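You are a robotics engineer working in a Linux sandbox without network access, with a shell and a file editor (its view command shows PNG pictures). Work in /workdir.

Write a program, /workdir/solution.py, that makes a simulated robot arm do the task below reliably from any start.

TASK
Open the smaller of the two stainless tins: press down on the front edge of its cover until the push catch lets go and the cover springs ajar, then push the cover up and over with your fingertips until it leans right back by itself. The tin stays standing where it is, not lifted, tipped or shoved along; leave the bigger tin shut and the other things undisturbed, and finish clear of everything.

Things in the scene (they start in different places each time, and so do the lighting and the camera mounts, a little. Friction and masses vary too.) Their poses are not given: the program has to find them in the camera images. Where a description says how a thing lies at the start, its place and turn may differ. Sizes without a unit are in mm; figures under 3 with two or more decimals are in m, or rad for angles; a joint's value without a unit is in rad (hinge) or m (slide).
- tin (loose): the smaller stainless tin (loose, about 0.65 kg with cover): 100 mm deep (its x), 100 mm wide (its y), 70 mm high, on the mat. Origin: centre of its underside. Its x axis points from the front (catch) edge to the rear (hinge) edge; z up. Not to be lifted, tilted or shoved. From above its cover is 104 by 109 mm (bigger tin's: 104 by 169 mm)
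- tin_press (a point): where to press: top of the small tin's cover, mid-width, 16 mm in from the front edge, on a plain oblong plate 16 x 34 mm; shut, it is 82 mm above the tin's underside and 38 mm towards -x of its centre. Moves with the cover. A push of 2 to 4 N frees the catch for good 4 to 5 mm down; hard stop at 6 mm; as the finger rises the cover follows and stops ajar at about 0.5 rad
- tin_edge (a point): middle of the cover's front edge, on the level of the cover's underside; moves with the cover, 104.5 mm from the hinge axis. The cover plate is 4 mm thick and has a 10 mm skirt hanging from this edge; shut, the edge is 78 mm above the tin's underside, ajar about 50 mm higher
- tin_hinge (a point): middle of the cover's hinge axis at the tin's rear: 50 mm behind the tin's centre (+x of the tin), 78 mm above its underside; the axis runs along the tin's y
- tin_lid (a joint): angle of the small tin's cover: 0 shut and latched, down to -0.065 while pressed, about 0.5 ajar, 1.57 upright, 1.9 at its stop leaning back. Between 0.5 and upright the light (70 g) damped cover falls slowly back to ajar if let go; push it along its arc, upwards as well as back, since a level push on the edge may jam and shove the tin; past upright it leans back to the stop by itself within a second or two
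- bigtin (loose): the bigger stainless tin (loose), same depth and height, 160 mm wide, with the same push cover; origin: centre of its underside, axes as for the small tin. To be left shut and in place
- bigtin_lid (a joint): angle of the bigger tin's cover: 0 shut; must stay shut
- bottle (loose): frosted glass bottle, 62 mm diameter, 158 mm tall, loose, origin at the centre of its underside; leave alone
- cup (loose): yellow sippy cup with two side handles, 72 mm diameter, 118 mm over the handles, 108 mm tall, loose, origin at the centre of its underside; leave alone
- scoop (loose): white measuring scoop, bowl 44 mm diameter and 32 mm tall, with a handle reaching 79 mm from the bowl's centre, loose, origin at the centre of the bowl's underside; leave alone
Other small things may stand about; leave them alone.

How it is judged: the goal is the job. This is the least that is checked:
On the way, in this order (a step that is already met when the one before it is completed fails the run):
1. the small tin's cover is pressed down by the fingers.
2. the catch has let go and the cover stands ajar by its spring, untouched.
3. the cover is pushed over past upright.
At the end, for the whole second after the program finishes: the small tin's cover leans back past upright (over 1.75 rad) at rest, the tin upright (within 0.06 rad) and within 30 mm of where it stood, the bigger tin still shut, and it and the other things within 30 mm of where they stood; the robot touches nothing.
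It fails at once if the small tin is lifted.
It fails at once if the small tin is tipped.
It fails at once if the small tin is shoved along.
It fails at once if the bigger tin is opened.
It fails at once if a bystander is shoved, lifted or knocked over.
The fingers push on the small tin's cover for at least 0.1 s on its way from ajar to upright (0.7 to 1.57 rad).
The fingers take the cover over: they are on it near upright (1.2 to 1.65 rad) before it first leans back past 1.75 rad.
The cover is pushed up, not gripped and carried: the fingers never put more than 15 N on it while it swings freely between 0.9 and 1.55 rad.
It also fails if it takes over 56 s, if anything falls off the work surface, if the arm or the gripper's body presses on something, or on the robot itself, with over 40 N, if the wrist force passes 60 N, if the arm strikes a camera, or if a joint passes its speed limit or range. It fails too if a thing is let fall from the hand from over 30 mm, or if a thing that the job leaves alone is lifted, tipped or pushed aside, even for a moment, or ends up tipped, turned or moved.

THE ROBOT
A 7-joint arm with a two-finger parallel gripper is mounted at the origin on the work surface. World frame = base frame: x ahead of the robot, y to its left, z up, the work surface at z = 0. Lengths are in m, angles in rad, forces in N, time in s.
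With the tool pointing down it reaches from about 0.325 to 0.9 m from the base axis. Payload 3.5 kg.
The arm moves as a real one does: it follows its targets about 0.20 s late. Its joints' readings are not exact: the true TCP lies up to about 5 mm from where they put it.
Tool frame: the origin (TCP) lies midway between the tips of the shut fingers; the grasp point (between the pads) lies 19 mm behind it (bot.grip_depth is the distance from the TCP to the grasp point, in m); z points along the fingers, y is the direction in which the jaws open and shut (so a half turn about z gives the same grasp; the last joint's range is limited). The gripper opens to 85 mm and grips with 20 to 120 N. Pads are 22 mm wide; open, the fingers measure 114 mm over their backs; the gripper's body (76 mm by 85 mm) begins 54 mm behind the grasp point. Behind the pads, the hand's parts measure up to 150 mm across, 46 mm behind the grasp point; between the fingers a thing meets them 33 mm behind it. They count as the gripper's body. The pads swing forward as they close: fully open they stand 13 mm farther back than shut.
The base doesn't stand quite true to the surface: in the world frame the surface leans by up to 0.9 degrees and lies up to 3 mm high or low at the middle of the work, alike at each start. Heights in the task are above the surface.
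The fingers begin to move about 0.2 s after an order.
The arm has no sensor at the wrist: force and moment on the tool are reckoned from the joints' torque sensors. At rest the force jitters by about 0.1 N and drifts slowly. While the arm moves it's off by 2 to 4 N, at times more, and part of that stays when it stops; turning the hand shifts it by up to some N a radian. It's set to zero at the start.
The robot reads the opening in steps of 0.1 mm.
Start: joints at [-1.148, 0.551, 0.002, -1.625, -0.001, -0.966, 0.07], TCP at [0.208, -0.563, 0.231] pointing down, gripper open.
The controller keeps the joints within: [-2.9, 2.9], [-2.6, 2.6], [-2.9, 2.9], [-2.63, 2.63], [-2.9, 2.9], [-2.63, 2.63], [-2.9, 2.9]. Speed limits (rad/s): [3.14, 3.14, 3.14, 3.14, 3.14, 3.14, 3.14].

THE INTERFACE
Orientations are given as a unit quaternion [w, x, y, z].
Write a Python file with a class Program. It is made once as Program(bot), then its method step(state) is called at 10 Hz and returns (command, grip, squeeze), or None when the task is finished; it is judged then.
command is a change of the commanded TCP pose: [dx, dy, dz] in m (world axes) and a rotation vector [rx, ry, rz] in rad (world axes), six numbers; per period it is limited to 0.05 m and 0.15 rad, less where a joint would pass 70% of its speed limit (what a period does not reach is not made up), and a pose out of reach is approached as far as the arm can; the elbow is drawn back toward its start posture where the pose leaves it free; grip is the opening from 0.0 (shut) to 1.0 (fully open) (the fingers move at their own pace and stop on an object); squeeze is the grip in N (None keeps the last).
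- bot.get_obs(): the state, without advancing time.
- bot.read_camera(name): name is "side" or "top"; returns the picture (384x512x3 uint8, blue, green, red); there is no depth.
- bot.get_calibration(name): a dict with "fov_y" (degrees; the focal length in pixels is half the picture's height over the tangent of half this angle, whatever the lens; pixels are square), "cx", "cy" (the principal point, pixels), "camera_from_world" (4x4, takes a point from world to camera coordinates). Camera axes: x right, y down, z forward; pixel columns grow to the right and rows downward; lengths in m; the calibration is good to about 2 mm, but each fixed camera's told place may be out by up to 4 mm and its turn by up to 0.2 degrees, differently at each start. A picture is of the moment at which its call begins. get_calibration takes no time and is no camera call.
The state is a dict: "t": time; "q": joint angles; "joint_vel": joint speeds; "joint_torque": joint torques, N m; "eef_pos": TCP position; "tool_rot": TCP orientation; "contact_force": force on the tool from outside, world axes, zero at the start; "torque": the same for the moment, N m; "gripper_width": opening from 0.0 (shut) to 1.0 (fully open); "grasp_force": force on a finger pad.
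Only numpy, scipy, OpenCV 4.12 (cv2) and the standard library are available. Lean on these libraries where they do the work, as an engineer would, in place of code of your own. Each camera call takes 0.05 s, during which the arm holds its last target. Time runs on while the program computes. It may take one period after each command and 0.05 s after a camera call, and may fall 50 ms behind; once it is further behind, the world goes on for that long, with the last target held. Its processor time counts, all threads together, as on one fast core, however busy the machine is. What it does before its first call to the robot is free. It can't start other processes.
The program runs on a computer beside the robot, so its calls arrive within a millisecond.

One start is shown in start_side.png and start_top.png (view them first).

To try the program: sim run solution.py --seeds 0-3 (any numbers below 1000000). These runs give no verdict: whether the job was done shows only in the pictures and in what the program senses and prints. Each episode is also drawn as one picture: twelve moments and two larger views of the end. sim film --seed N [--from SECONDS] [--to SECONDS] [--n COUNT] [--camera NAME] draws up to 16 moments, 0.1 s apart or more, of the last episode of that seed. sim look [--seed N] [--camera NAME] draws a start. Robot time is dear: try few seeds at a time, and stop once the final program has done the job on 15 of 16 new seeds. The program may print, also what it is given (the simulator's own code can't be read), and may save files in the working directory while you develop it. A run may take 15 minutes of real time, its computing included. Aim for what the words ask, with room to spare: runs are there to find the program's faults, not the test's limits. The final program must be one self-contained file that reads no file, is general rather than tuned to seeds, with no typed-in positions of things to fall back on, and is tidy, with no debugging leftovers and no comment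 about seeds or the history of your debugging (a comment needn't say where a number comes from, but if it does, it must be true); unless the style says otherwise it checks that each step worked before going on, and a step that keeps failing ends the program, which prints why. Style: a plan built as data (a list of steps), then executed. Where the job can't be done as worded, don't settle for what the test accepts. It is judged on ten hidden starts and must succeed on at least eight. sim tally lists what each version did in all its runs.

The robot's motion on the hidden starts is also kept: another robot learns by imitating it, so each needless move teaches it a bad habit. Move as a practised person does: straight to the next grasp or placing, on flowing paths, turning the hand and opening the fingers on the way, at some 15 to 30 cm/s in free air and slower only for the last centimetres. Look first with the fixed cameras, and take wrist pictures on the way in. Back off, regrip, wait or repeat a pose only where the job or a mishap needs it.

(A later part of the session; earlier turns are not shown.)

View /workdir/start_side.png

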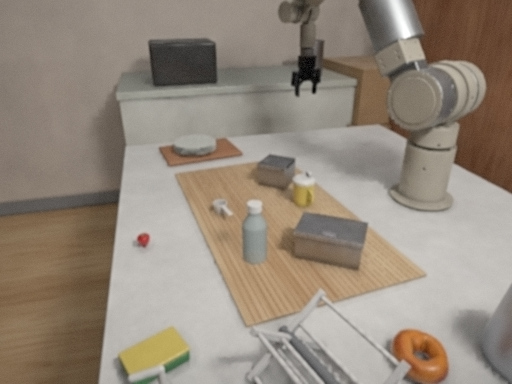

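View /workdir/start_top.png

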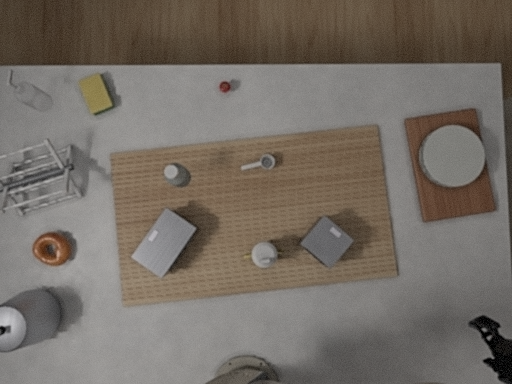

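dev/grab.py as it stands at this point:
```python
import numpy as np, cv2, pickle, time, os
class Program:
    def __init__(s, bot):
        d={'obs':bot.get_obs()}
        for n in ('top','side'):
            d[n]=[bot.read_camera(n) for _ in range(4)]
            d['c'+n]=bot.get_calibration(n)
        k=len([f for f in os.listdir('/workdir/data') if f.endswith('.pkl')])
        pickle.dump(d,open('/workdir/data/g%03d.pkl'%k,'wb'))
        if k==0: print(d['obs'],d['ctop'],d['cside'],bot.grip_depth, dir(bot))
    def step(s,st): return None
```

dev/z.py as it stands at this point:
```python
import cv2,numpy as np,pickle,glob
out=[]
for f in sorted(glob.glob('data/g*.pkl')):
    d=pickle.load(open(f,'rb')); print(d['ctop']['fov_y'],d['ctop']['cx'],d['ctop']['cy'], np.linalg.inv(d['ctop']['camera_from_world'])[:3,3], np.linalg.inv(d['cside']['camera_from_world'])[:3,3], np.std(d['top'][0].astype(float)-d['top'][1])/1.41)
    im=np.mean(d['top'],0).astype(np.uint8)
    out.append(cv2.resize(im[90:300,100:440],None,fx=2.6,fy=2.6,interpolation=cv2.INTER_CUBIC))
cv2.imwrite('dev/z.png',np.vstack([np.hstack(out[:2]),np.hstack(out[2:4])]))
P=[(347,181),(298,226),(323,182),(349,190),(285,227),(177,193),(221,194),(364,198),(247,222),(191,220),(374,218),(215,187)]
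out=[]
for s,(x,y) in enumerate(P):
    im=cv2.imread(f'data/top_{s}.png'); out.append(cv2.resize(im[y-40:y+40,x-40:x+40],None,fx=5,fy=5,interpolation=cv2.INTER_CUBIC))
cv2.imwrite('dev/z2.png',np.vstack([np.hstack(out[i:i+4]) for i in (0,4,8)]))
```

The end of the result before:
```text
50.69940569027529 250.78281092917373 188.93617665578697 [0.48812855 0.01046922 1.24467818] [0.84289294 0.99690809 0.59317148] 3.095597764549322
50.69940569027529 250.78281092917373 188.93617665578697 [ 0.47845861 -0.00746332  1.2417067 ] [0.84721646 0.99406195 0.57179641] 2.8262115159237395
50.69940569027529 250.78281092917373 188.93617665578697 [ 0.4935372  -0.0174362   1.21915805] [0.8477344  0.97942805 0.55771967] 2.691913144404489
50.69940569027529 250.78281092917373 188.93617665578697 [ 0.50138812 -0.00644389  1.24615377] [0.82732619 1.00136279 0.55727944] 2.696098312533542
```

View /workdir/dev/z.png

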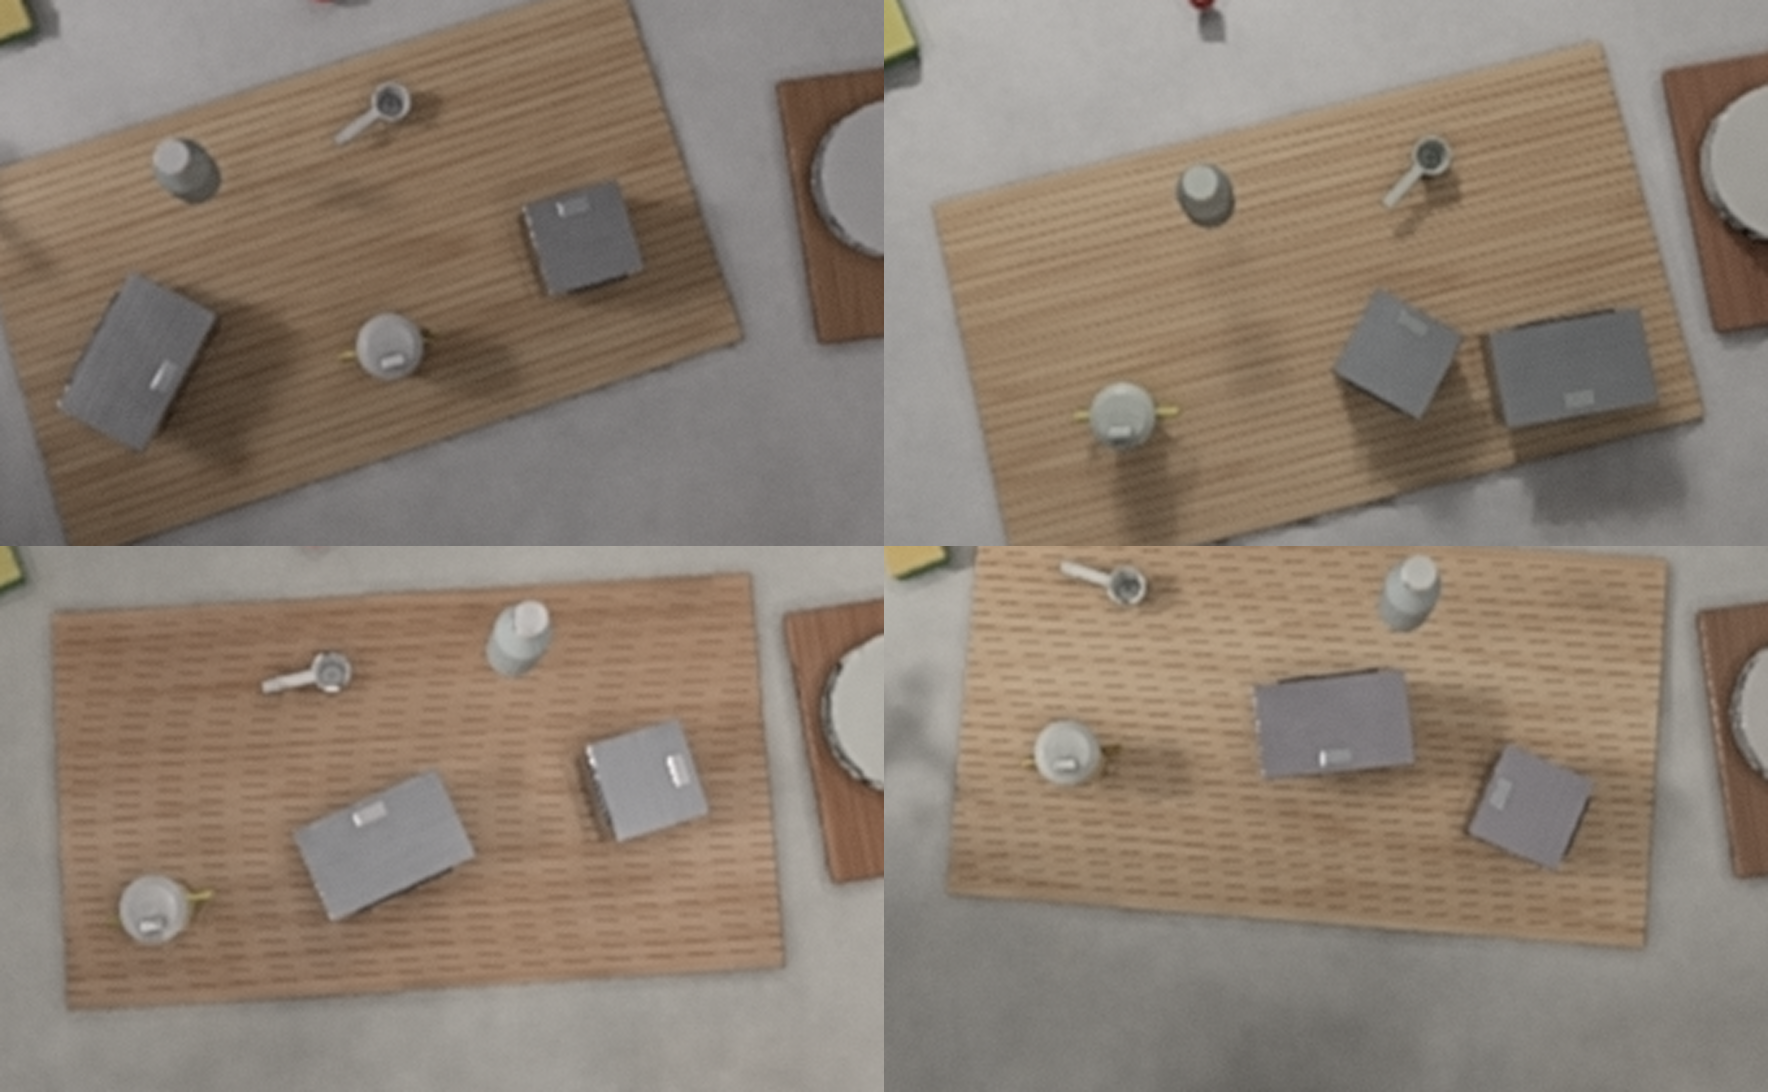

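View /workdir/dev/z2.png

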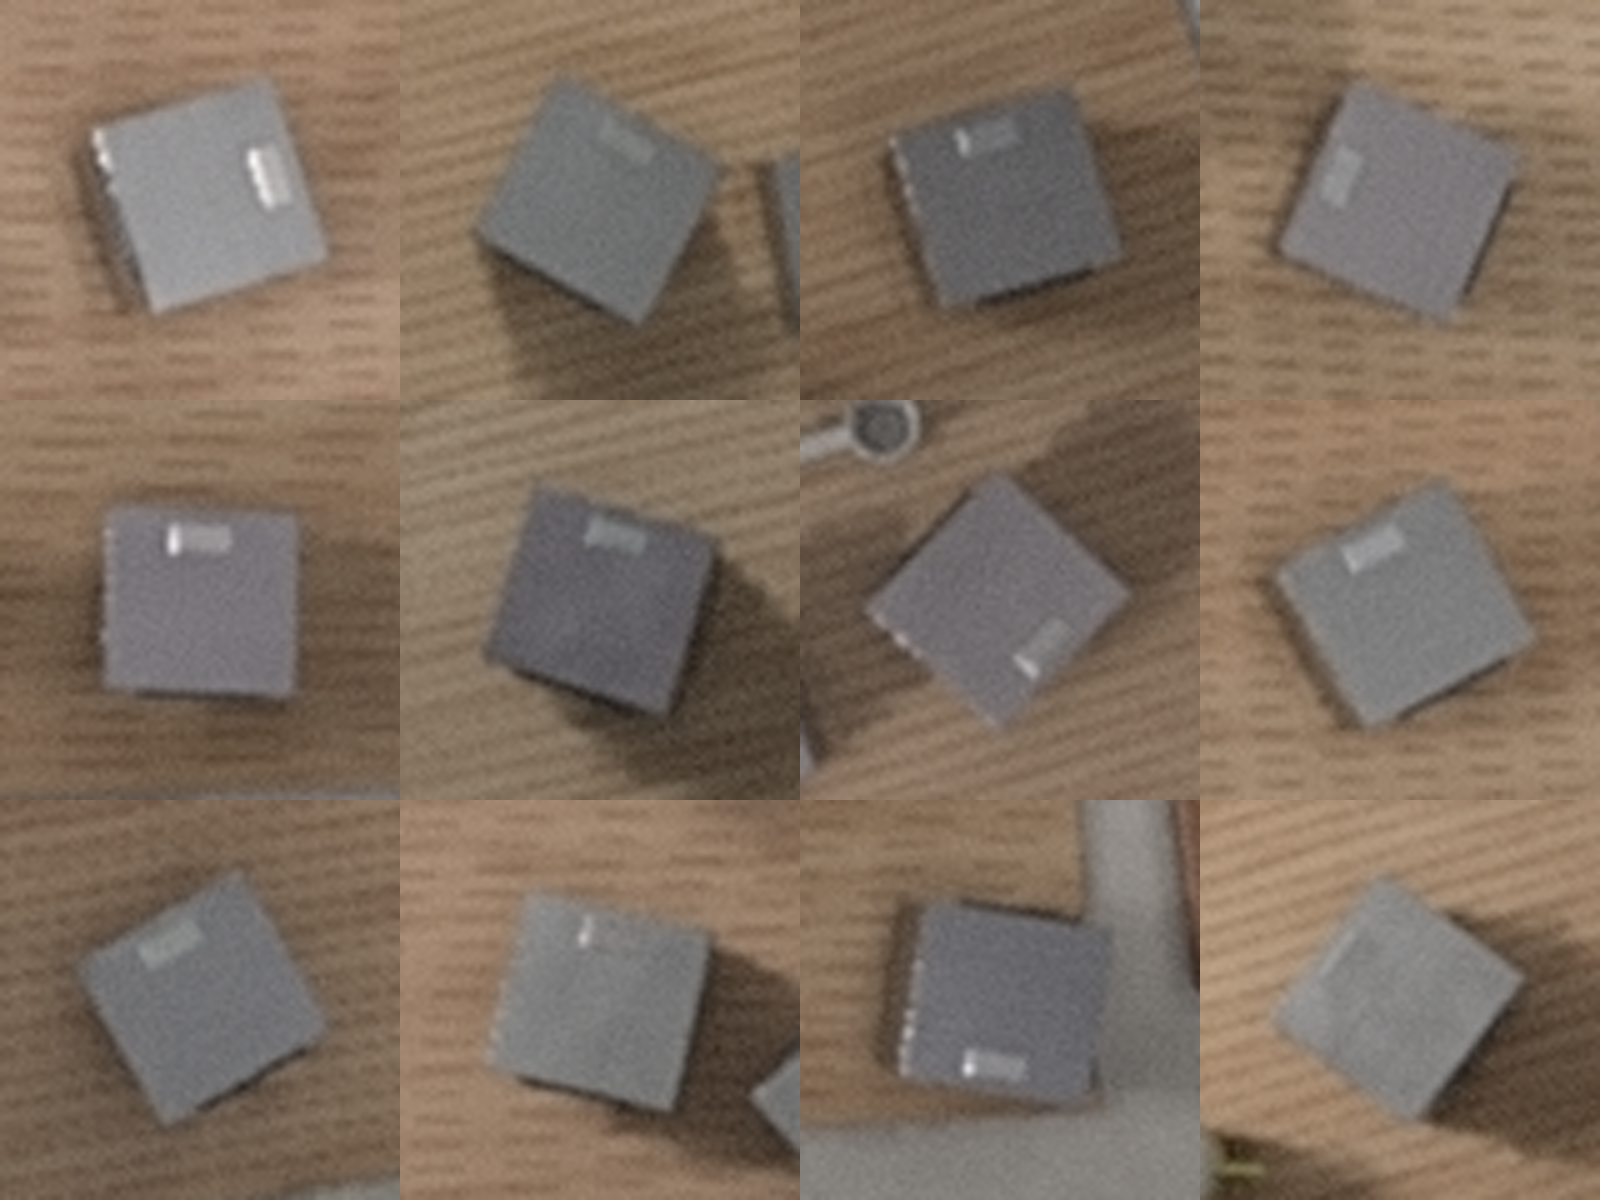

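```bash
cd /workdir; cat > dev/grab.py <<'E'
import numpy as np, pickle
class Program:
    def __init__(s, bot):
        d={'obs':bot.get_obs()}
        for n,k in (('top',6),('side',2)):
            d[n]=[bot.read_camera(n) for _ in range(k)]
            d['c'+n]=bot.get_calibration(n)
        k='%05d'%(int(abs(d['ctop']['camera_from_world'][0,3])*1e8)%100000)
        pickle.dump(d,open('/workdir/data/g%s.pkl'%k,'wb')); print(k, d['obs']['eef_pos'])
    def step(s,st): return None
E
sim run dev/grab.py --seeds 4-15 | grep -v peaks | grep -v printed
for s in $(seq 100 199); do f=$(sim look --seed $s --camera top | cut -d' ' -f2); mv $f data/top_$s.png; done; rm pics/look*; ls data | wc -l
```

```text
seed 4: ran (1.7 s)
    92061 [ 0.20785722 -0.55866044  0.22413365]
seed 5: ran (1.7 s)
    86740 [ 0.20785544 -0.55865629  0.22413342]
seed 6: ran (1.7 s)
    91893 [ 0.20785351 -0.55866161  0.22413487]
seed 7: ran (1.7 s)
    69416 [ 0.20785286 -0.55865651  0.22413138]
seed 8: ran (1.7 s)
    84902 [ 0.20785474 -0.55866221  0.22413496]
seed 9: ran (1.7 s)
    18981 [ 0.20786097 -0.5586627   0.22413688]
seed 10: ran (1.7 s)
    00832 [ 0.20785612 -0.5586595   0.22413198]
seed 11: ran (1.7 s)
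    85319 [ 0.20785475 -0.55865689  0.22413172]
seed 12: ran (1.7 s)
    42558 [ 0.20785646 -0.55865862  0.22413263]
seed 13: ran (1.7 s)
    50047 [ 0.20785761 -0.55865992  0.22413449]
seed 14: ran (1.7 s)
    13154 [ 0.20785223 -0.55865987  0.22413274]
seed 15: ran (1.7 s)
    72323 [ 0.20785311 -0.55866166  0.22413427]
12 run
140
```

```bash
cd /workdir; cat > dev/vis.py <<'E'
import cv2
import numpy as np
from scipy.ndimage import map_coordinates
from scipy.optimize import minimize

COVER_TOP = 0.082
MAT = 0.003
SMALL_COVER = (0.104, 0.109)
BIG_COVER = (0.104, 0.169)
COVER_CENTRE_X = -0.0025
PLATE_X = -0.038
PLATE = (0.016, 0.034)
SEARCH_X, SEARCH_Y, CELL = (0.2, 0.9), (-0.6, 0.6), 0.003


def turn2(angle):
    c, s = np.cos(angle), np.sin(angle)
    return np.array([[c, -s], [s, c]])


class View:
    """A picture in Lab colour (several frames averaged) that can be read at world points."""

    def __init__(self, frames, calibration):
        mean = np.mean(frames, axis=0, dtype=np.float32) / 255
        self.lab = cv2.cvtColor(mean, cv2.COLOR_BGR2Lab)
        focal = mean.shape[0] / 2 / np.tan(np.radians(calibration["fov_y"]) / 2)
        lens = np.array([[focal, 0, calibration["cx"]], [0, focal, calibration["cy"]], [0, 0, 1]])
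        self.projection = lens @ np.asarray(calibration["camera_from_world"])[:3]

    def pixels(self, points):
        image = points @ self.projection[:, :3].T + self.projection[:, 3]
        return image[..., :2] / image[..., 2:]

    def colours(self, points):
        """Colours at a 2-D array of world points."""
        return cv2.remap(self.lab, self.pixels(points).astype(np.float32), None,
                         cv2.INTER_LINEAR, borderMode=cv2.BORDER_REPLICATE)

    def patch(self, centre, yaw, xs, ys):
        """Colours on a level grid at the height of the shut covers; axis 0 runs along xs."""
        grid = np.stack(np.meshgrid(xs, ys, indexing="ij"), -1) @ turn2(yaw).T + centre
        return self.colours(np.dstack([grid, np.full(grid.shape[:2], MAT + COVER_TOP)]))


def cover_candidates(view):
    """Centres of the plain grey areas that are about as deep as a cover."""
    xs, ys = np.arange(*SEARCH_X, CELL), np.arange(*SEARCH_Y, CELL)
    lab = cv2.GaussianBlur(view.patch(np.zeros(2), 0, xs, ys), (0, 0), 0.8)
    gx = np.linalg.norm(cv2.Sobel(lab, -1, 0, 1, scale=1 / 8) * COLOUR_WEIGHT, axis=2)
    gy = np.linalg.norm(cv2.Sobel(lab, -1, 1, 0, scale=1 / 8) * COLOUR_WEIGHT, axis=2)
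    return xs, ys, lab

COLOUR_WEIGHT = np.float32([0.5, 1, 1])


def search_covers(view):
    """Best (score, centre, yaw) for the small and the big cover: grey oblongs with four edges."""
    xs, ys = np.arange(*SEARCH_X, CELL), np.arange(*SEARCH_Y, CELL)
    lab = cv2.GaussianBlur(view.patch(np.zeros(2), 0, xs, ys), (0, 0), 0.8) * COLOUR_WEIGHT
    gx, gy = cv2.Sobel(lab, -1, 0, 1, scale=1 / 8), cv2.Sobel(lab, -1, 1, 0, scale=1 / 8)
    inner = (round(0.06 / CELL) | 1,) * 2
    rough = cv2.blur(np.minimum(np.sqrt((gx ** 2 + gy ** 2).sum(2)), 1.5), inner)
    chroma = cv2.blur(np.linalg.norm(lab[..., 1:], axis=2), inner)
    plain = (rough < 0.7) & (chroma < 10)
    wide = cv2.blur(np.linalg.norm(lab[..., 1:], axis=2), (round(0.2 / CELL) | 1,) * 2)
    plain &= wide > chroma + 2
    cells = np.argwhere(plain)
    best = {}
    along = np.linspace(-0.42, 0.42, 9)
    for yaw in np.arange(0, np.pi, np.radians(5)):
        axes = turn2(yaw).T
        edge = [np.minimum(np.linalg.norm(gx * n[0] + gy * n[1], axis=2), 3) for n in axes]
        for size in (SMALL_COVER, BIG_COVER):
            sides = []
            for k in (0, 1):
                for sign in (-1, 1):
                    off = (sign * size[k] / 2 * axes[k] + np.outer(along * size[1 - k], axes[1 - k])) / CELL
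                    at = cells[:, None] + np.rint(off).astype(int)
                    sides.append(edge[k].take(at[..., 0] * len(ys) + at[..., 1], mode="clip").mean(1))
            score = np.prod(sides, axis=0) ** 0.25 - rough[plain]
            i = score.argmax()
            if score[i] > best.get(size, (-np.inf,))[0]:
                best[size] = (score[i], np.array([xs[cells[i, 0]], ys[cells[i, 1]]]), yaw)
    return best[SMALL_COVER], best[BIG_COVER], len(cells)


def fit_outline(view, centre, yaw):
    """Refine the small cover's centre and yaw from where its colour ends on each side."""
    depths, along = np.arange(0.040, 0.068, 0.0005), np.linspace(-0.04, 0.04, 17)
    for _ in range(2):
        reach, slopes = [], []
        for side in range(4):
            strip = view.patch(centre, yaw + side * np.pi / 2, depths, along) * COLOUR_WEIGHT
            strip = cv2.blur(strip, (3, 3))
            change = np.linalg.norm(np.gradient(strip, axis=0), axis=2)
            best = (-1,)
            for slope in np.linspace(-0.08, 0.08, 17):
                rows = np.arange(len(depths))[:, None] + slope * along / 0.0005
                prof = np.minimum(map_coordinates(change, [rows, np.broadcast_to(np.arange(17), rows.shape)], order=1), 0.8).mean(1)
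                prof = prof * np.exp(-0.5 * ((depths - 0.053) / 0.008) ** 2)
                if prof.max() > best[0]:
                    best = (prof.max(), depths[prof.argmax()], slope)
            reach.append(best[1]); slopes.append(best[2])
        centre = centre + turn2(yaw) @ [reach[0] - reach[2], reach[1] - reach[3]] / 2
        yaw -= np.median(slopes)
    return centre, yaw, (reach[0] + reach[2], reach[1] + reach[3])


def front_evidence(view, centre, yaw):
    """Cues that the cover with this yaw has its press plate at the front and hinge at the rear."""
    xs, ys = np.arange(-0.047, -0.0149, 0.002), np.arange(-0.034, 0.0341, 0.002)
    lab = view.patch(centre, yaw, xs, ys)
    X, Y = np.meshgrid(xs - (PLATE_X - COVER_CENTRE_X), ys, indexing="ij")
    on = (abs(X) < PLATE[0] / 2) & (abs(Y) < PLATE[1] / 2)
    off = (abs(X) > PLATE[0] / 2 + 0.004) | (abs(Y) > PLATE[1] / 2 + 0.004)
    basis = np.stack([np.ones_like(X), X, Y], -1)
    rest = lab - basis @ np.linalg.lstsq(basis[off], lab[off], rcond=None)[0]
    plate = np.sqrt((cv2.blur(rest, (3, 3))[on] ** 2).sum(1).mean())
    light = np.median(lab[..., 0])
    rear = view.patch(centre, yaw, np.arange(0.050, 0.0661, 0.001), np.arange(-0.05, 0.0501, 0.002))[..., 0] / light
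    return plate, rear
E
cat > dev/tv.py <<'E'
import sys,glob,pickle,time; sys.path.insert(0,'dev')
from vis import *
cv2.setNumThreads(1)
D=[(f[6:-4],d['top'],d['ctop']) for f in sorted(glob.glob('data/g*.pkl')) for d in [pickle.load(open(f,'rb'))]]
cal=dict(D[0][2]); T=np.eye(4); T[:3,:3]=cal['camera_from_world'][:3,:3]; 
Ts=np.mean([d[2]['camera_from_world'] for d in D],0); cal['camera_from_world']=Ts
D+=[(str(s),[cv2.imread(f'data/top_{s}.png')],cal) for s in range(100,200)]
tiles=[]
for n,fr,c in D:
    v=View(fr,c); t=time.time()
    s,b,k=search_covers(v); t1=time.time()
    ce,yaw,dim=fit_outline(v,s[1],s[2])
    ev=[front_evidence(v,ce,yaw+i*np.pi/2) for i in range(4)]
    p=np.array([e[0] for e in ev]); i=p.argmax(); yaw+=i*np.pi/2
    print(n,'%.2f %.2f'%(s[0],b[0]),k,ce.round(3),b[1].round(3),'%.0f'%(np.degrees(yaw)%360),np.round(np.roll(dim,i)*1000,1),np.roll(p,-i).round(2),'%.2f %.2f'%(t1-t,time.time()-t1))
    g=np.arange(-0.08,0.08,0.00125)
    im=(cv2.cvtColor(v.patch(ce,yaw,g,g),cv2.COLOR_Lab2BGR)*300).clip(0,255).astype(np.uint8)
    for a in(-1,1):
        for bb in(-1,1): cv2.circle(im,(int(64+a*43.6),int(64+bb*41.6)),1,(0,0,255),-1)
    cv2.putText(im,n,(2,10),0,0.35,(0,255,0)); tiles.append(im)
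while len(tiles)%13: tiles.append(tiles[0]*0)
cv2.imwrite('dev/t.png',np.vstack([np.hstack(tiles[i:i+13]) for i in range(0,len(tiles),13)]))
E
python3 dev/tv.py
```

View /workdir/dev/t.png

```text
000 2.50 2.43 21289 [ 0.608 -0.237] [0.464 0.252] 196 [106.5 110.5] [8.33 0.59 0.32 0.67] 0.42 0.01
001 2.78 2.68 20068 [ 0.47  -0.147] [ 0.449 -0.336] 150 [105.5 108.5] [3.93 0.51 0.5  0.47] 0.37 0.01
002 2.71 2.71 20412 [ 0.604 -0.305] [ 0.536 -0.018] 107 [105.5 107. ] [14.26  0.86  0.61  0.45] 0.42 0.01
003 2.75 2.69 16330 [ 0.563 -0.282] [ 0.65  -0.063] 247 [105.5 108.5] [6.08 0.42 0.58 0.42] 0.35 0.01
00832 1.96 2.63 17877 [ 0.479 -0.391] [0.605 0.033] 352 [104.  110.5] [11.57  0.52  0.41  0.76] 0.37 0.01
13154 2.58 2.64 18995 [0.539 0.046] [0.353 0.309] 76 [104.5 108.5] [4.64 1.29 0.72 0.45] 0.37 0.01
18981 2.76 2.75 18556 [0.501 0.154] [ 0.458 -0.03 ] 164 [105. 108.] [4.1  1.3  1.14 0.76] 0.36 0.01
42558 2.70 2.72 18785 [0.605 0.019] [0.587 0.243] 108 [105. 109.] [4.58 0.97 0.57 1.08] 0.36 0.01
50047 2.67 2.64 19757 [0.457 0.294] [ 0.494 -0.276] 112 [105.5 109. ] [4.77 0.83 1.27 1.52] 0.37 0.01
69416 2.74 2.66 20892 [ 0.555 -0.325] [0.446 0.183] 209 [105.5 110.5] [9.23 0.49 0.58 0.33] 0.38 0.01
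72323 2.72 2.63 16618 [ 0.484 -0.335] [0.47 0.24] 349 [105. 109.] [3.79 0.48 0.59 0.48] 0.36 0.01
84902 2.65 2.77 18599 [ 0.484 -0.025] [0.473 0.225] 211 [106.  108.5] [7.9  0.47 0.57 0.47] 0.35 0.01
85319 2.72 2.57 18844 [0.584 0.1  ] [ 0.605 -0.264] 232 [106.5 108. ] [3.31 2.12 0.7  0.95] 0.36 0.01
86740 2.65 2.49 15573 [0.56  0.186] [ 0.599 -0.312] 163 [104.5 107. ] [9.55 0.75 0.94 0.7 ] 0.33 0.01
91893 2.54 2.69 21733 [0.567 0.057] [0.482 0.255] 47 [104.5 109.5] [7.37 0.4  0.7  0.62] 0.39 0.01
92061 2.73 2.71 20120 [ 0.474 -0.108] [0.566 0.237] 178 [105.5 108. ] [12.41  1.11  0.38  0.59] 0.38 0.01
100 2.61 2.52 18252 [0.471 0.328] [0.482 0.054] 329 [106. 107.] [6.8  1.48 0.59 0.92] 0.36 0.01
101 2.63 2.27 14600 [0.61 0.21] [ 0.59  -0.222] 231 [105.5 109.5] [3.25 0.61 0.92 0.85] 0.33 0.01
102 2.74 2.61 21369 [0.349 0.301] [ 0.425 -0.183] 180 [106.5 107. ] [7.49 0.8  1.   0.44] 0.42 0.01
103 2.67 2.55 19427 [ 0.38  -0.279] [0.563 0.315] 205 [106. 107.] [6.46 1.21 1.27 0.48] 0.38 0.01
104 2.69 2.54 22379 [0.416 0.232] [ 0.506 -0.228] 304 [106.5 107.5] [9.59 0.54 0.67 0.7 ] 0.44 0.01
105 2.68 2.61 22415 [0.494 0.237] [0.446 0.006] 78 [106.  107.5] [6.99 0.63 0.57 0.81] 0.43 0.01
106 2.71 2.73 18072 [ 0.534 -0.3  ] [0.419 0.18 ] 129 [106.5 108.5] [5.45 0.68 0.55 0.53] 0.39 0.01
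107 2.67 2.73 19099 [0.579 0.226] [ 0.44  -0.288] 311 [105.5 107. ] [6.   0.72 1.23 0.69] 0.37 0.01
108 2.66 2.62 18369 [ 0.397 -0.332] [ 0.47  -0.123] 292 [106.5 110. ] [8.56 0.55 0.57 0.53] 0.37 0.01
109 2.60 2.76 19433 [0.386 0.369] [ 0.545 -0.045] 163 [106. 108.] [2.67 1.27 0.98 0.78] 0.38 0.01
110 2.46 2.57 18939 [ 0.581 -0.004] [0.482 0.3  ] 83 [105.5 109. ] [6.28 0.92 0.97 0.88] 0.36 0.01
111 2.56 2.66 19673 [0.411 0.29 ] [ 0.482 -0.336] 238 [105.  107.5] [5.38 0.49 1.07 0.85] 0.39 0.01
112 1.78 2.71 21111 [ 0.57  -0.329] [0.587 0.303] 182 [106. 112.] [6.69 0.37 0.59 0.49] 0.42 0.01
113 2.34 2.51 18376 [ 0.428 -0.315] [0.392 0.21 ] 202 [103.5 109. ] [8.09 0.53 0.49 0.3 ] 0.39 0.01
114 2.03 2.45 16681 [ 0.38  -0.314] [0.329 0.294] 98 [105.5 111. ] [2.14 0.55 0.54 0.57] 0.36 0.01
115 2.55 2.20 17645 [0.492 0.262] [ 0.44  -0.006] 144 [106.  109.5] [8.89 0.57 0.72 0.62] 0.37 0.01
116 1.98 2.21 19100 [ 0.649 -0.298] [ 0.473 -0.105] 228 [107.  110.5] [9.36 0.82 0.51 0.58] 0.43 0.01
117 2.72 2.73 20491 [ 0.545 -0.264] [0.47 0.03] 89 [106.  108.5] [4.98 0.44 0.52 0.55] 0.41 0.01
118 2.12 2.36 19630 [ 0.436 -0.403] [ 0.461 -0.114] 65 [107.  109.5] [8.18 0.71 0.47 0.48] 0.41 0.01
119 2.63 2.61 19578 [ 0.489 -0.145] [0.494 0.144] 352 [105. 109.] [6.41 0.51 0.84 0.47] 0.43 0.01
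120 2.63 2.64 19812 [0.457 0.19 ] [ 0.638 -0.06 ] 188 [104.5 108. ] [8.82 1.48 1.08 1.37] 0.40 0.01
121 2.13 1.94 20140 [0.529 0.239] [ 0.509 -0.054] 344 [105.  109.5] [11.3   0.47  0.61  0.5 ] 0.46 0.01
122 2.26 2.58 17638 [ 0.525 -0.266] [0.461 0.222] 224 [106.5 107.5] [6.44 0.45 0.55 0.5 ] 0.38 0.01
123 2.53 2.61 18618 [ 0.566 -0.245] [ 0.53  -0.072] 69 [103.5 107.5] [10.44  0.64  0.47  0.6 ] 0.39 0.01
124 2.54 2.24 20618 [ 0.609 -0.069] [ 0.56  -0.318] 76 [110.  108.5] [11.72  1.54  0.99  0.76] 0.45 0.01
125 2.48 2.65 12546 [ 0.495 -0.178] [0.527 0.093] 148 [105.5 109. ] [2.91 0.82 0.57 0.69] 0.33 0.01
126 2.65 2.74 20479 [ 0.525 -0.057] [ 0.53  -0.267] 264 [106.  106.5] [4.1  0.71 0.59 0.75] 0.43 0.01
127 2.41 2.44 21845 [ 0.533 -0.263] [ 0.41  -0.087] 203 [106. 109.] [2.02 0.86 0.58 0.68] 0.46 0.01
128 2.68 2.75 20292 [0.557 0.021] [0.464 0.273] 196 [104. 107.] [12.71  0.84  0.68  0.49] 0.45 0.01
129 2.69 2.58 22140 [0.529 0.248] [ 0.452 -0.039] 281 [105. 108.] [8.15 0.75 0.55 0.64] 0.45 0.01
130 2.81 2.83 18053 [0.466 0.205] [0.518 0.021] 28 [105.5 107. ] [1.53 0.51 1.07 0.86] 0.39 0.01
131 2.55 2.78 16532 [0.359 0.306] [0.443 0.042] 275 [104.5 108. ] [8.72 0.68 1.11 1.12] 0.38 0.01
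132 2.66 2.65 18584 [ 0.488 -0.236] [0.566 0.204] 349 [105.  109.5] [10.31  0.67  0.45  0.59] 0.39 0.01
133 2.51 2.74 21399 [0.46  0.333] [ 0.362 -0.222] 120 [102.5 106.5] [2.76 0.79 0.48 0.54] 0.44 0.01
134 2.55 2.45 16319 [ 0.572 -0.212] [0.449 0.324] 179 [104.5 110.5] [13.98  0.72  0.62  0.55] 0.38 0.01
135 2.09 2.67 17837 [ 0.397 -0.252] [0.533 0.261] 71 [105.5 109. ] [13.69  1.02  0.66  0.53] 0.40 0.01
136 2.54 2.47 20658 [0.525 0.296] [ 0.548 -0.027] 162 [106.  107.5] [8.29 0.55 0.39 0.64] 0.48 0.01
137 2.66 2.61 21443 [ 0.55  -0.206] [0.539 0.009] 199 [106.  107.5] [5.01 0.67 0.9  1.24] 0.44 0.01
138 2.45 2.67 20572 [0.532 0.032] [ 0.62 -0.24] 90 [104.5 110. ] [7.29 0.79 0.63 0.42] 0.44 0.01
139 2.45 2.53 18473 [0.474 0.274] [ 0.437 -0.171] 14 [104.  108.5] [14.91  0.59  0.63  0.75] 0.40 0.01
140 2.67 2.50 18615 [0.506 0.282] [ 0.638 -0.225] 104 [106.  108.5] [10.37  0.89  0.57  0.73] 0.40 0.01
141 2.66 2.67 16676 [ 0.6   -0.135] [0.452 0.183] 248 [106. 111.] [6.31 0.47 0.74 0.56] 0.39 0.01
142 2.70 2.37 19838 [ 0.519 -0.167] [0.377 0.288] 14 [106.5 110. ] [1.56 0.65 0.57 0.38] 0.41 0.01
143 2.62 2.42 16764 [0.581 0.036] [ 0.563 -0.342] 64 [106.  111.5] [1.9  0.47 1.2  0.67] 0.39 0.01
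144 2.51 2.60 20031 [ 0.563 -0.016] [0.491 0.255] 25 [108.5 109. ] [10.31  0.49  0.68  0.59] 0.43 0.01
145 2.68 2.72 18598 [0.416 0.182] [ 0.464 -0.21 ] 245 [105.5 108. ] [3.94 0.56 1.1  1.39] 0.40 0.01
146 2.03 2.33 18329 [ 0.413 -0.058] [0.44  0.225] 70 [109.  108.5] [15.09  0.55  0.69  0.59] 0.43 0.01
147 2.64 2.67 21631 [0.449 0.222] [ 0.419 -0.006] 116 [106.  107.5] [8.97 0.8  0.67 0.61] 0.43 0.01
148 2.67 2.47 19998 [0.559 0.182] [ 0.464 -0.111] 354 [104.5 107. ] [7.12 0.61 1.12 0.6 ] 0.44 0.01
149 2.66 2.70 22123 [0.397 0.305] [0.458 0.096] 280 [105.5 108.5] [14.33  0.88  1.01  0.68] 0.49 0.01
150 2.63 2.65 16750 [ 0.605 -0.096] [0.512 0.219] 182 [106.  111.5] [10.08  0.76  0.79  0.64] 0.38 0.01
151 2.70 2.69 17616 [0.407 0.264] [ 0.545 -0.219] 281 [106.  106.5] [6.31 1.03 0.68 0.64] 0.39 0.01
152 2.77 2.78 19935 [0.519 0.233] [0.569 0.036] 48 [105.5 106.5] [2.29 0.65 0.38 0.57] 0.44 0.01
153 2.73 2.63 17098 [0.537 0.218] [ 0.539 -0.147] 306 [104.5 107. ] [1.9  1.08 0.71 0.92] 0.38 0.01
154 2.69 2.69 18509 [0.605 0.276] [ 0.647 -0.027] 271 [106. 109.] [8.53 0.69 0.68 0.43] 0.38 0.01
155 2.56 2.07 19620 [0.465 0.055] [ 0.317 -0.255] 6 [106.5 109. ] [8.72 0.81 1.46 0.98] 0.37 0.01
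156 1.73 2.71 19026 [ 0.533 -0.35 ] [0.473 0.234] 94 [105.5 109. ] [11.26  0.56  1.13  0.61] 0.37 0.01
157 2.56 2.32 20415 [ 0.464 -0.075] [0.557 0.315] 73 [106.5 108. ] [8.3  1.32 0.99 0.62] 0.40 0.01
158 2.64 2.44 21963 [0.474 0.252] [ 0.5   -0.021] 120 [106.  108.5] [7.95 0.58 0.79 0.55] 0.42 0.01
159 2.44 2.48 19820 [0.461 0.   ] [0.395 0.255] 21 [105.5 108.5] [10.53  0.56  0.87  0.55] 0.41 0.01
160 2.67 2.59 14873 [ 0.611 -0.27 ] [ 0.476 -0.057] 200 [105.5 109.5] [5.45 0.89 0.62 0.86] 0.32 0.01
161 2.59 2.50 21688 [ 0.411 -0.264] [0.533 0.048] 210 [105. 110.] [6.19 1.14 0.78 0.73] 0.43 0.01
162 2.65 2.70 22531 [0.505 0.199] [ 0.512 -0.006] 46 [106.5 107. ] [11.47  0.55  1.18  1.53] 0.44 0.01
163 2.68 2.70 19487 [0.494 0.316] [ 0.596 -0.249] 351 [106.  106.5] [9.43 1.03 1.26 0.64] 0.36 0.01
164 2.70 2.74 21262 [0.596 0.327] [ 0.572 -0.069] 338 [105.5 106. ] [6.58 0.8  0.66 0.38] 0.42 0.01
165 2.51 2.45 19185 [ 0.439 -0.223] [ 0.563 -0.066] 55 [105.5 108. ] [13.07  0.53  0.73  0.47] 0.37 0.01
166 2.62 2.34 18097 [0.464 0.043] [ 0.533 -0.216] 85 [107.  108.5] [14.78  0.84  1.33  0.59] 0.36 0.01
167 2.73 2.61 21012 [ 0.473 -0.1  ] [0.5   0.219] 282 [105. 107.] [11.55  0.66  0.49  0.41] 0.40 0.01
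168 2.72 2.75 19890 [ 0.454 -0.036] [ 0.587 -0.177] 220 [105.5 106. ] [6.9  1.04 0.61 0.74] 0.38 0.01
169 2.11 2.37 18288 [ 0.557 -0.352] [ 0.461 -0.027] 80 [105.5 108. ] [15.45  0.66  0.62  0.66] 0.36 0.01
170 2.49 2.60 19923 [0.461 0.252] [ 0.488 -0.081] 219 [106.  106.5] [5.97 1.5  0.95 0.9 ] 0.35 0.01
171 2.68 2.74 20044 [0.563 0.059] [0.524 0.273] 169 [105.5 108. ] [2.54 0.7  0.86 0.58] 0.38 0.01
172 2.58 2.68 17934 [0.495 0.038] [ 0.527 -0.24 ] 204 [106.5 109.5] [9.73 1.17 1.29 0.51] 0.35 0.01
173 2.34 2.36 17017 [ 0.556 -0.026] [0.455 0.33 ] 126 [107. 107.] [5.13 1.26 0.89 0.7 ] 0.33 0.01
174 2.61 2.49 17804 [ 0.38  -0.354] [ 0.452 -0.06 ] 276 [106.  108.5] [8.65 0.9  0.49 0.48] 0.34 0.01
175 2.59 2.67 17485 [ 0.516 -0.217] [0.416 0.303] 357 [107. 109.] [10.32  0.59  0.69  0.63] 0.33 0.01
176 2.51 2.64 18444 [ 0.445 -0.249] [0.521 0.207] 337 [105.  109.5] [10.71  0.44  0.6   0.64] 0.34 0.01
177 2.44 2.38 17962 [ 0.476 -0.294] [0.572 0.012] 239 [106.  108.5] [17.25  1.    0.71  0.95] 0.35 0.01
178 2.61 2.43 20117 [0.55  0.235] [ 0.536 -0.255] 4 [104.5 106.5] [7.83 0.91 1.05 0.61] 0.36 0.01
179 2.59 2.70 16405 [ 0.444 -0.277] [0.626 0.246] 42 [105.  107.5] [13.17  0.64  0.55  0.45] 0.35 0.01
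180 2.66 2.70 20020 [ 0.398 -0.294] [ 0.458 -0.078] 24 [106.5 109.5] [7.63 0.53 0.51 0.61] 0.38 0.01
181 2.57 2.58 21581 [0.455 0.186] [ 0.602 -0.009] 145 [106.5 111.5] [6.73 0.69 0.61 0.5 ] 0.37 0.01
182 2.64 2.57 19845 [0.446 0.22 ] [ 0.365 -0.228] 176 [106. 109.] [11.26  0.73  1.34  1.25] 0.35 0.01
183 1.94 2.01 17291 [0.363 0.296] [ 0.578 -0.216] 24 [104.  108.5] [9.97 0.8  0.76 0.38] 0.33 0.01
184 2.52 2.44 19100 [0.488 0.   ] [ 0.5   -0.243] 170 [104.5 108.5] [7.15 0.63 0.85 0.64] 0.36 0.01
185 2.63 2.75 19460 [ 0.492 -0.012] [ 0.482 -0.234] 264 [106.  108.5] [10.06  0.54  0.64  0.61] 0.37 0.01
186 2.10 2.40 17126 [ 0.471 -0.328] [ 0.455 -0.015] 319 [107.5 110. ] [12.31  0.46  0.56  0.62] 0.33 0.01
187 2.69 2.74 20672 [0.561 0.288] [ 0.521 -0.045] 119 [106.  109.5] [2.77 0.89 0.88 1.27] 0.36 0.01
188 2.58 2.69 22466 [0.527 0.043] [0.515 0.234] 106 [105.5 108.5] [6.93 1.26 0.74 0.6 ] 0.39 0.01
189 2.72 2.48 16524 [0.569 0.273] [ 0.611 -0.207] 109 [106.  108.5] [5.93 0.75 0.53 0.65] 0.31 0.01
190 2.31 2.64 16212 [ 0.529 -0.043] [0.617 0.276] 132 [105.  109.5] [11.23  0.98  0.52  0.66] 0.31 0.01
191 2.76 2.69 20627 [0.506 0.261] [ 0.572 -0.09 ] 68 [105.5 108.5] [2.73 0.7  0.95 0.6 ] 0.36 0.01
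192 2.51 2.60 19766 [ 0.59  -0.213] [ 0.461 -0.045] 135 [107. 110.] [13.87  0.52  0.94  0.69] 0.37 0.01
193 2.44 2.67 18014 [0.51  0.053] [0.47  0.282] 168 [104.5 108.5] [13.73  0.85  1.1   0.68] 0.32 0.01
194 2.58 2.38 20339 [0.513 0.167] [ 0.533 -0.072] 52 [105.5 109.5] [5.16 0.93 1.02 0.7 ] 0.38 0.01
195 2.50 2.32 18448 [0.662 0.038] [ 0.662 -0.222] 321 [105.5 108. ] [4.73 1.15 1.09 0.95] 0.38 0.01
196 2.75 1.99 20398 [0.541 0.037] [ 0.602 -0.309] 213 [105.5 107. ] [2.77 1.86 0.71 0.57] 0.42 0.01
197 2.54 2.54 18159 [ 0.517 -0.113] [ 0.563 -0.276] 64 [105.5 108. ] [2.27 0.53 0.75 0.65] 0.36 0.01
198 2.77 2.75 18491 [0.446 0.298] [ 0.452 -0.129] 339 [106.5 106.5] [3.16 0.44 1.19 0.58] 0.39 0.01
199 2.32 2.60 10684 [ 0.565 -0.053] [0.68  0.219] 354 [106.  109.5] [10.62  0.9   0.48  0.69] 0.29 0.01
```

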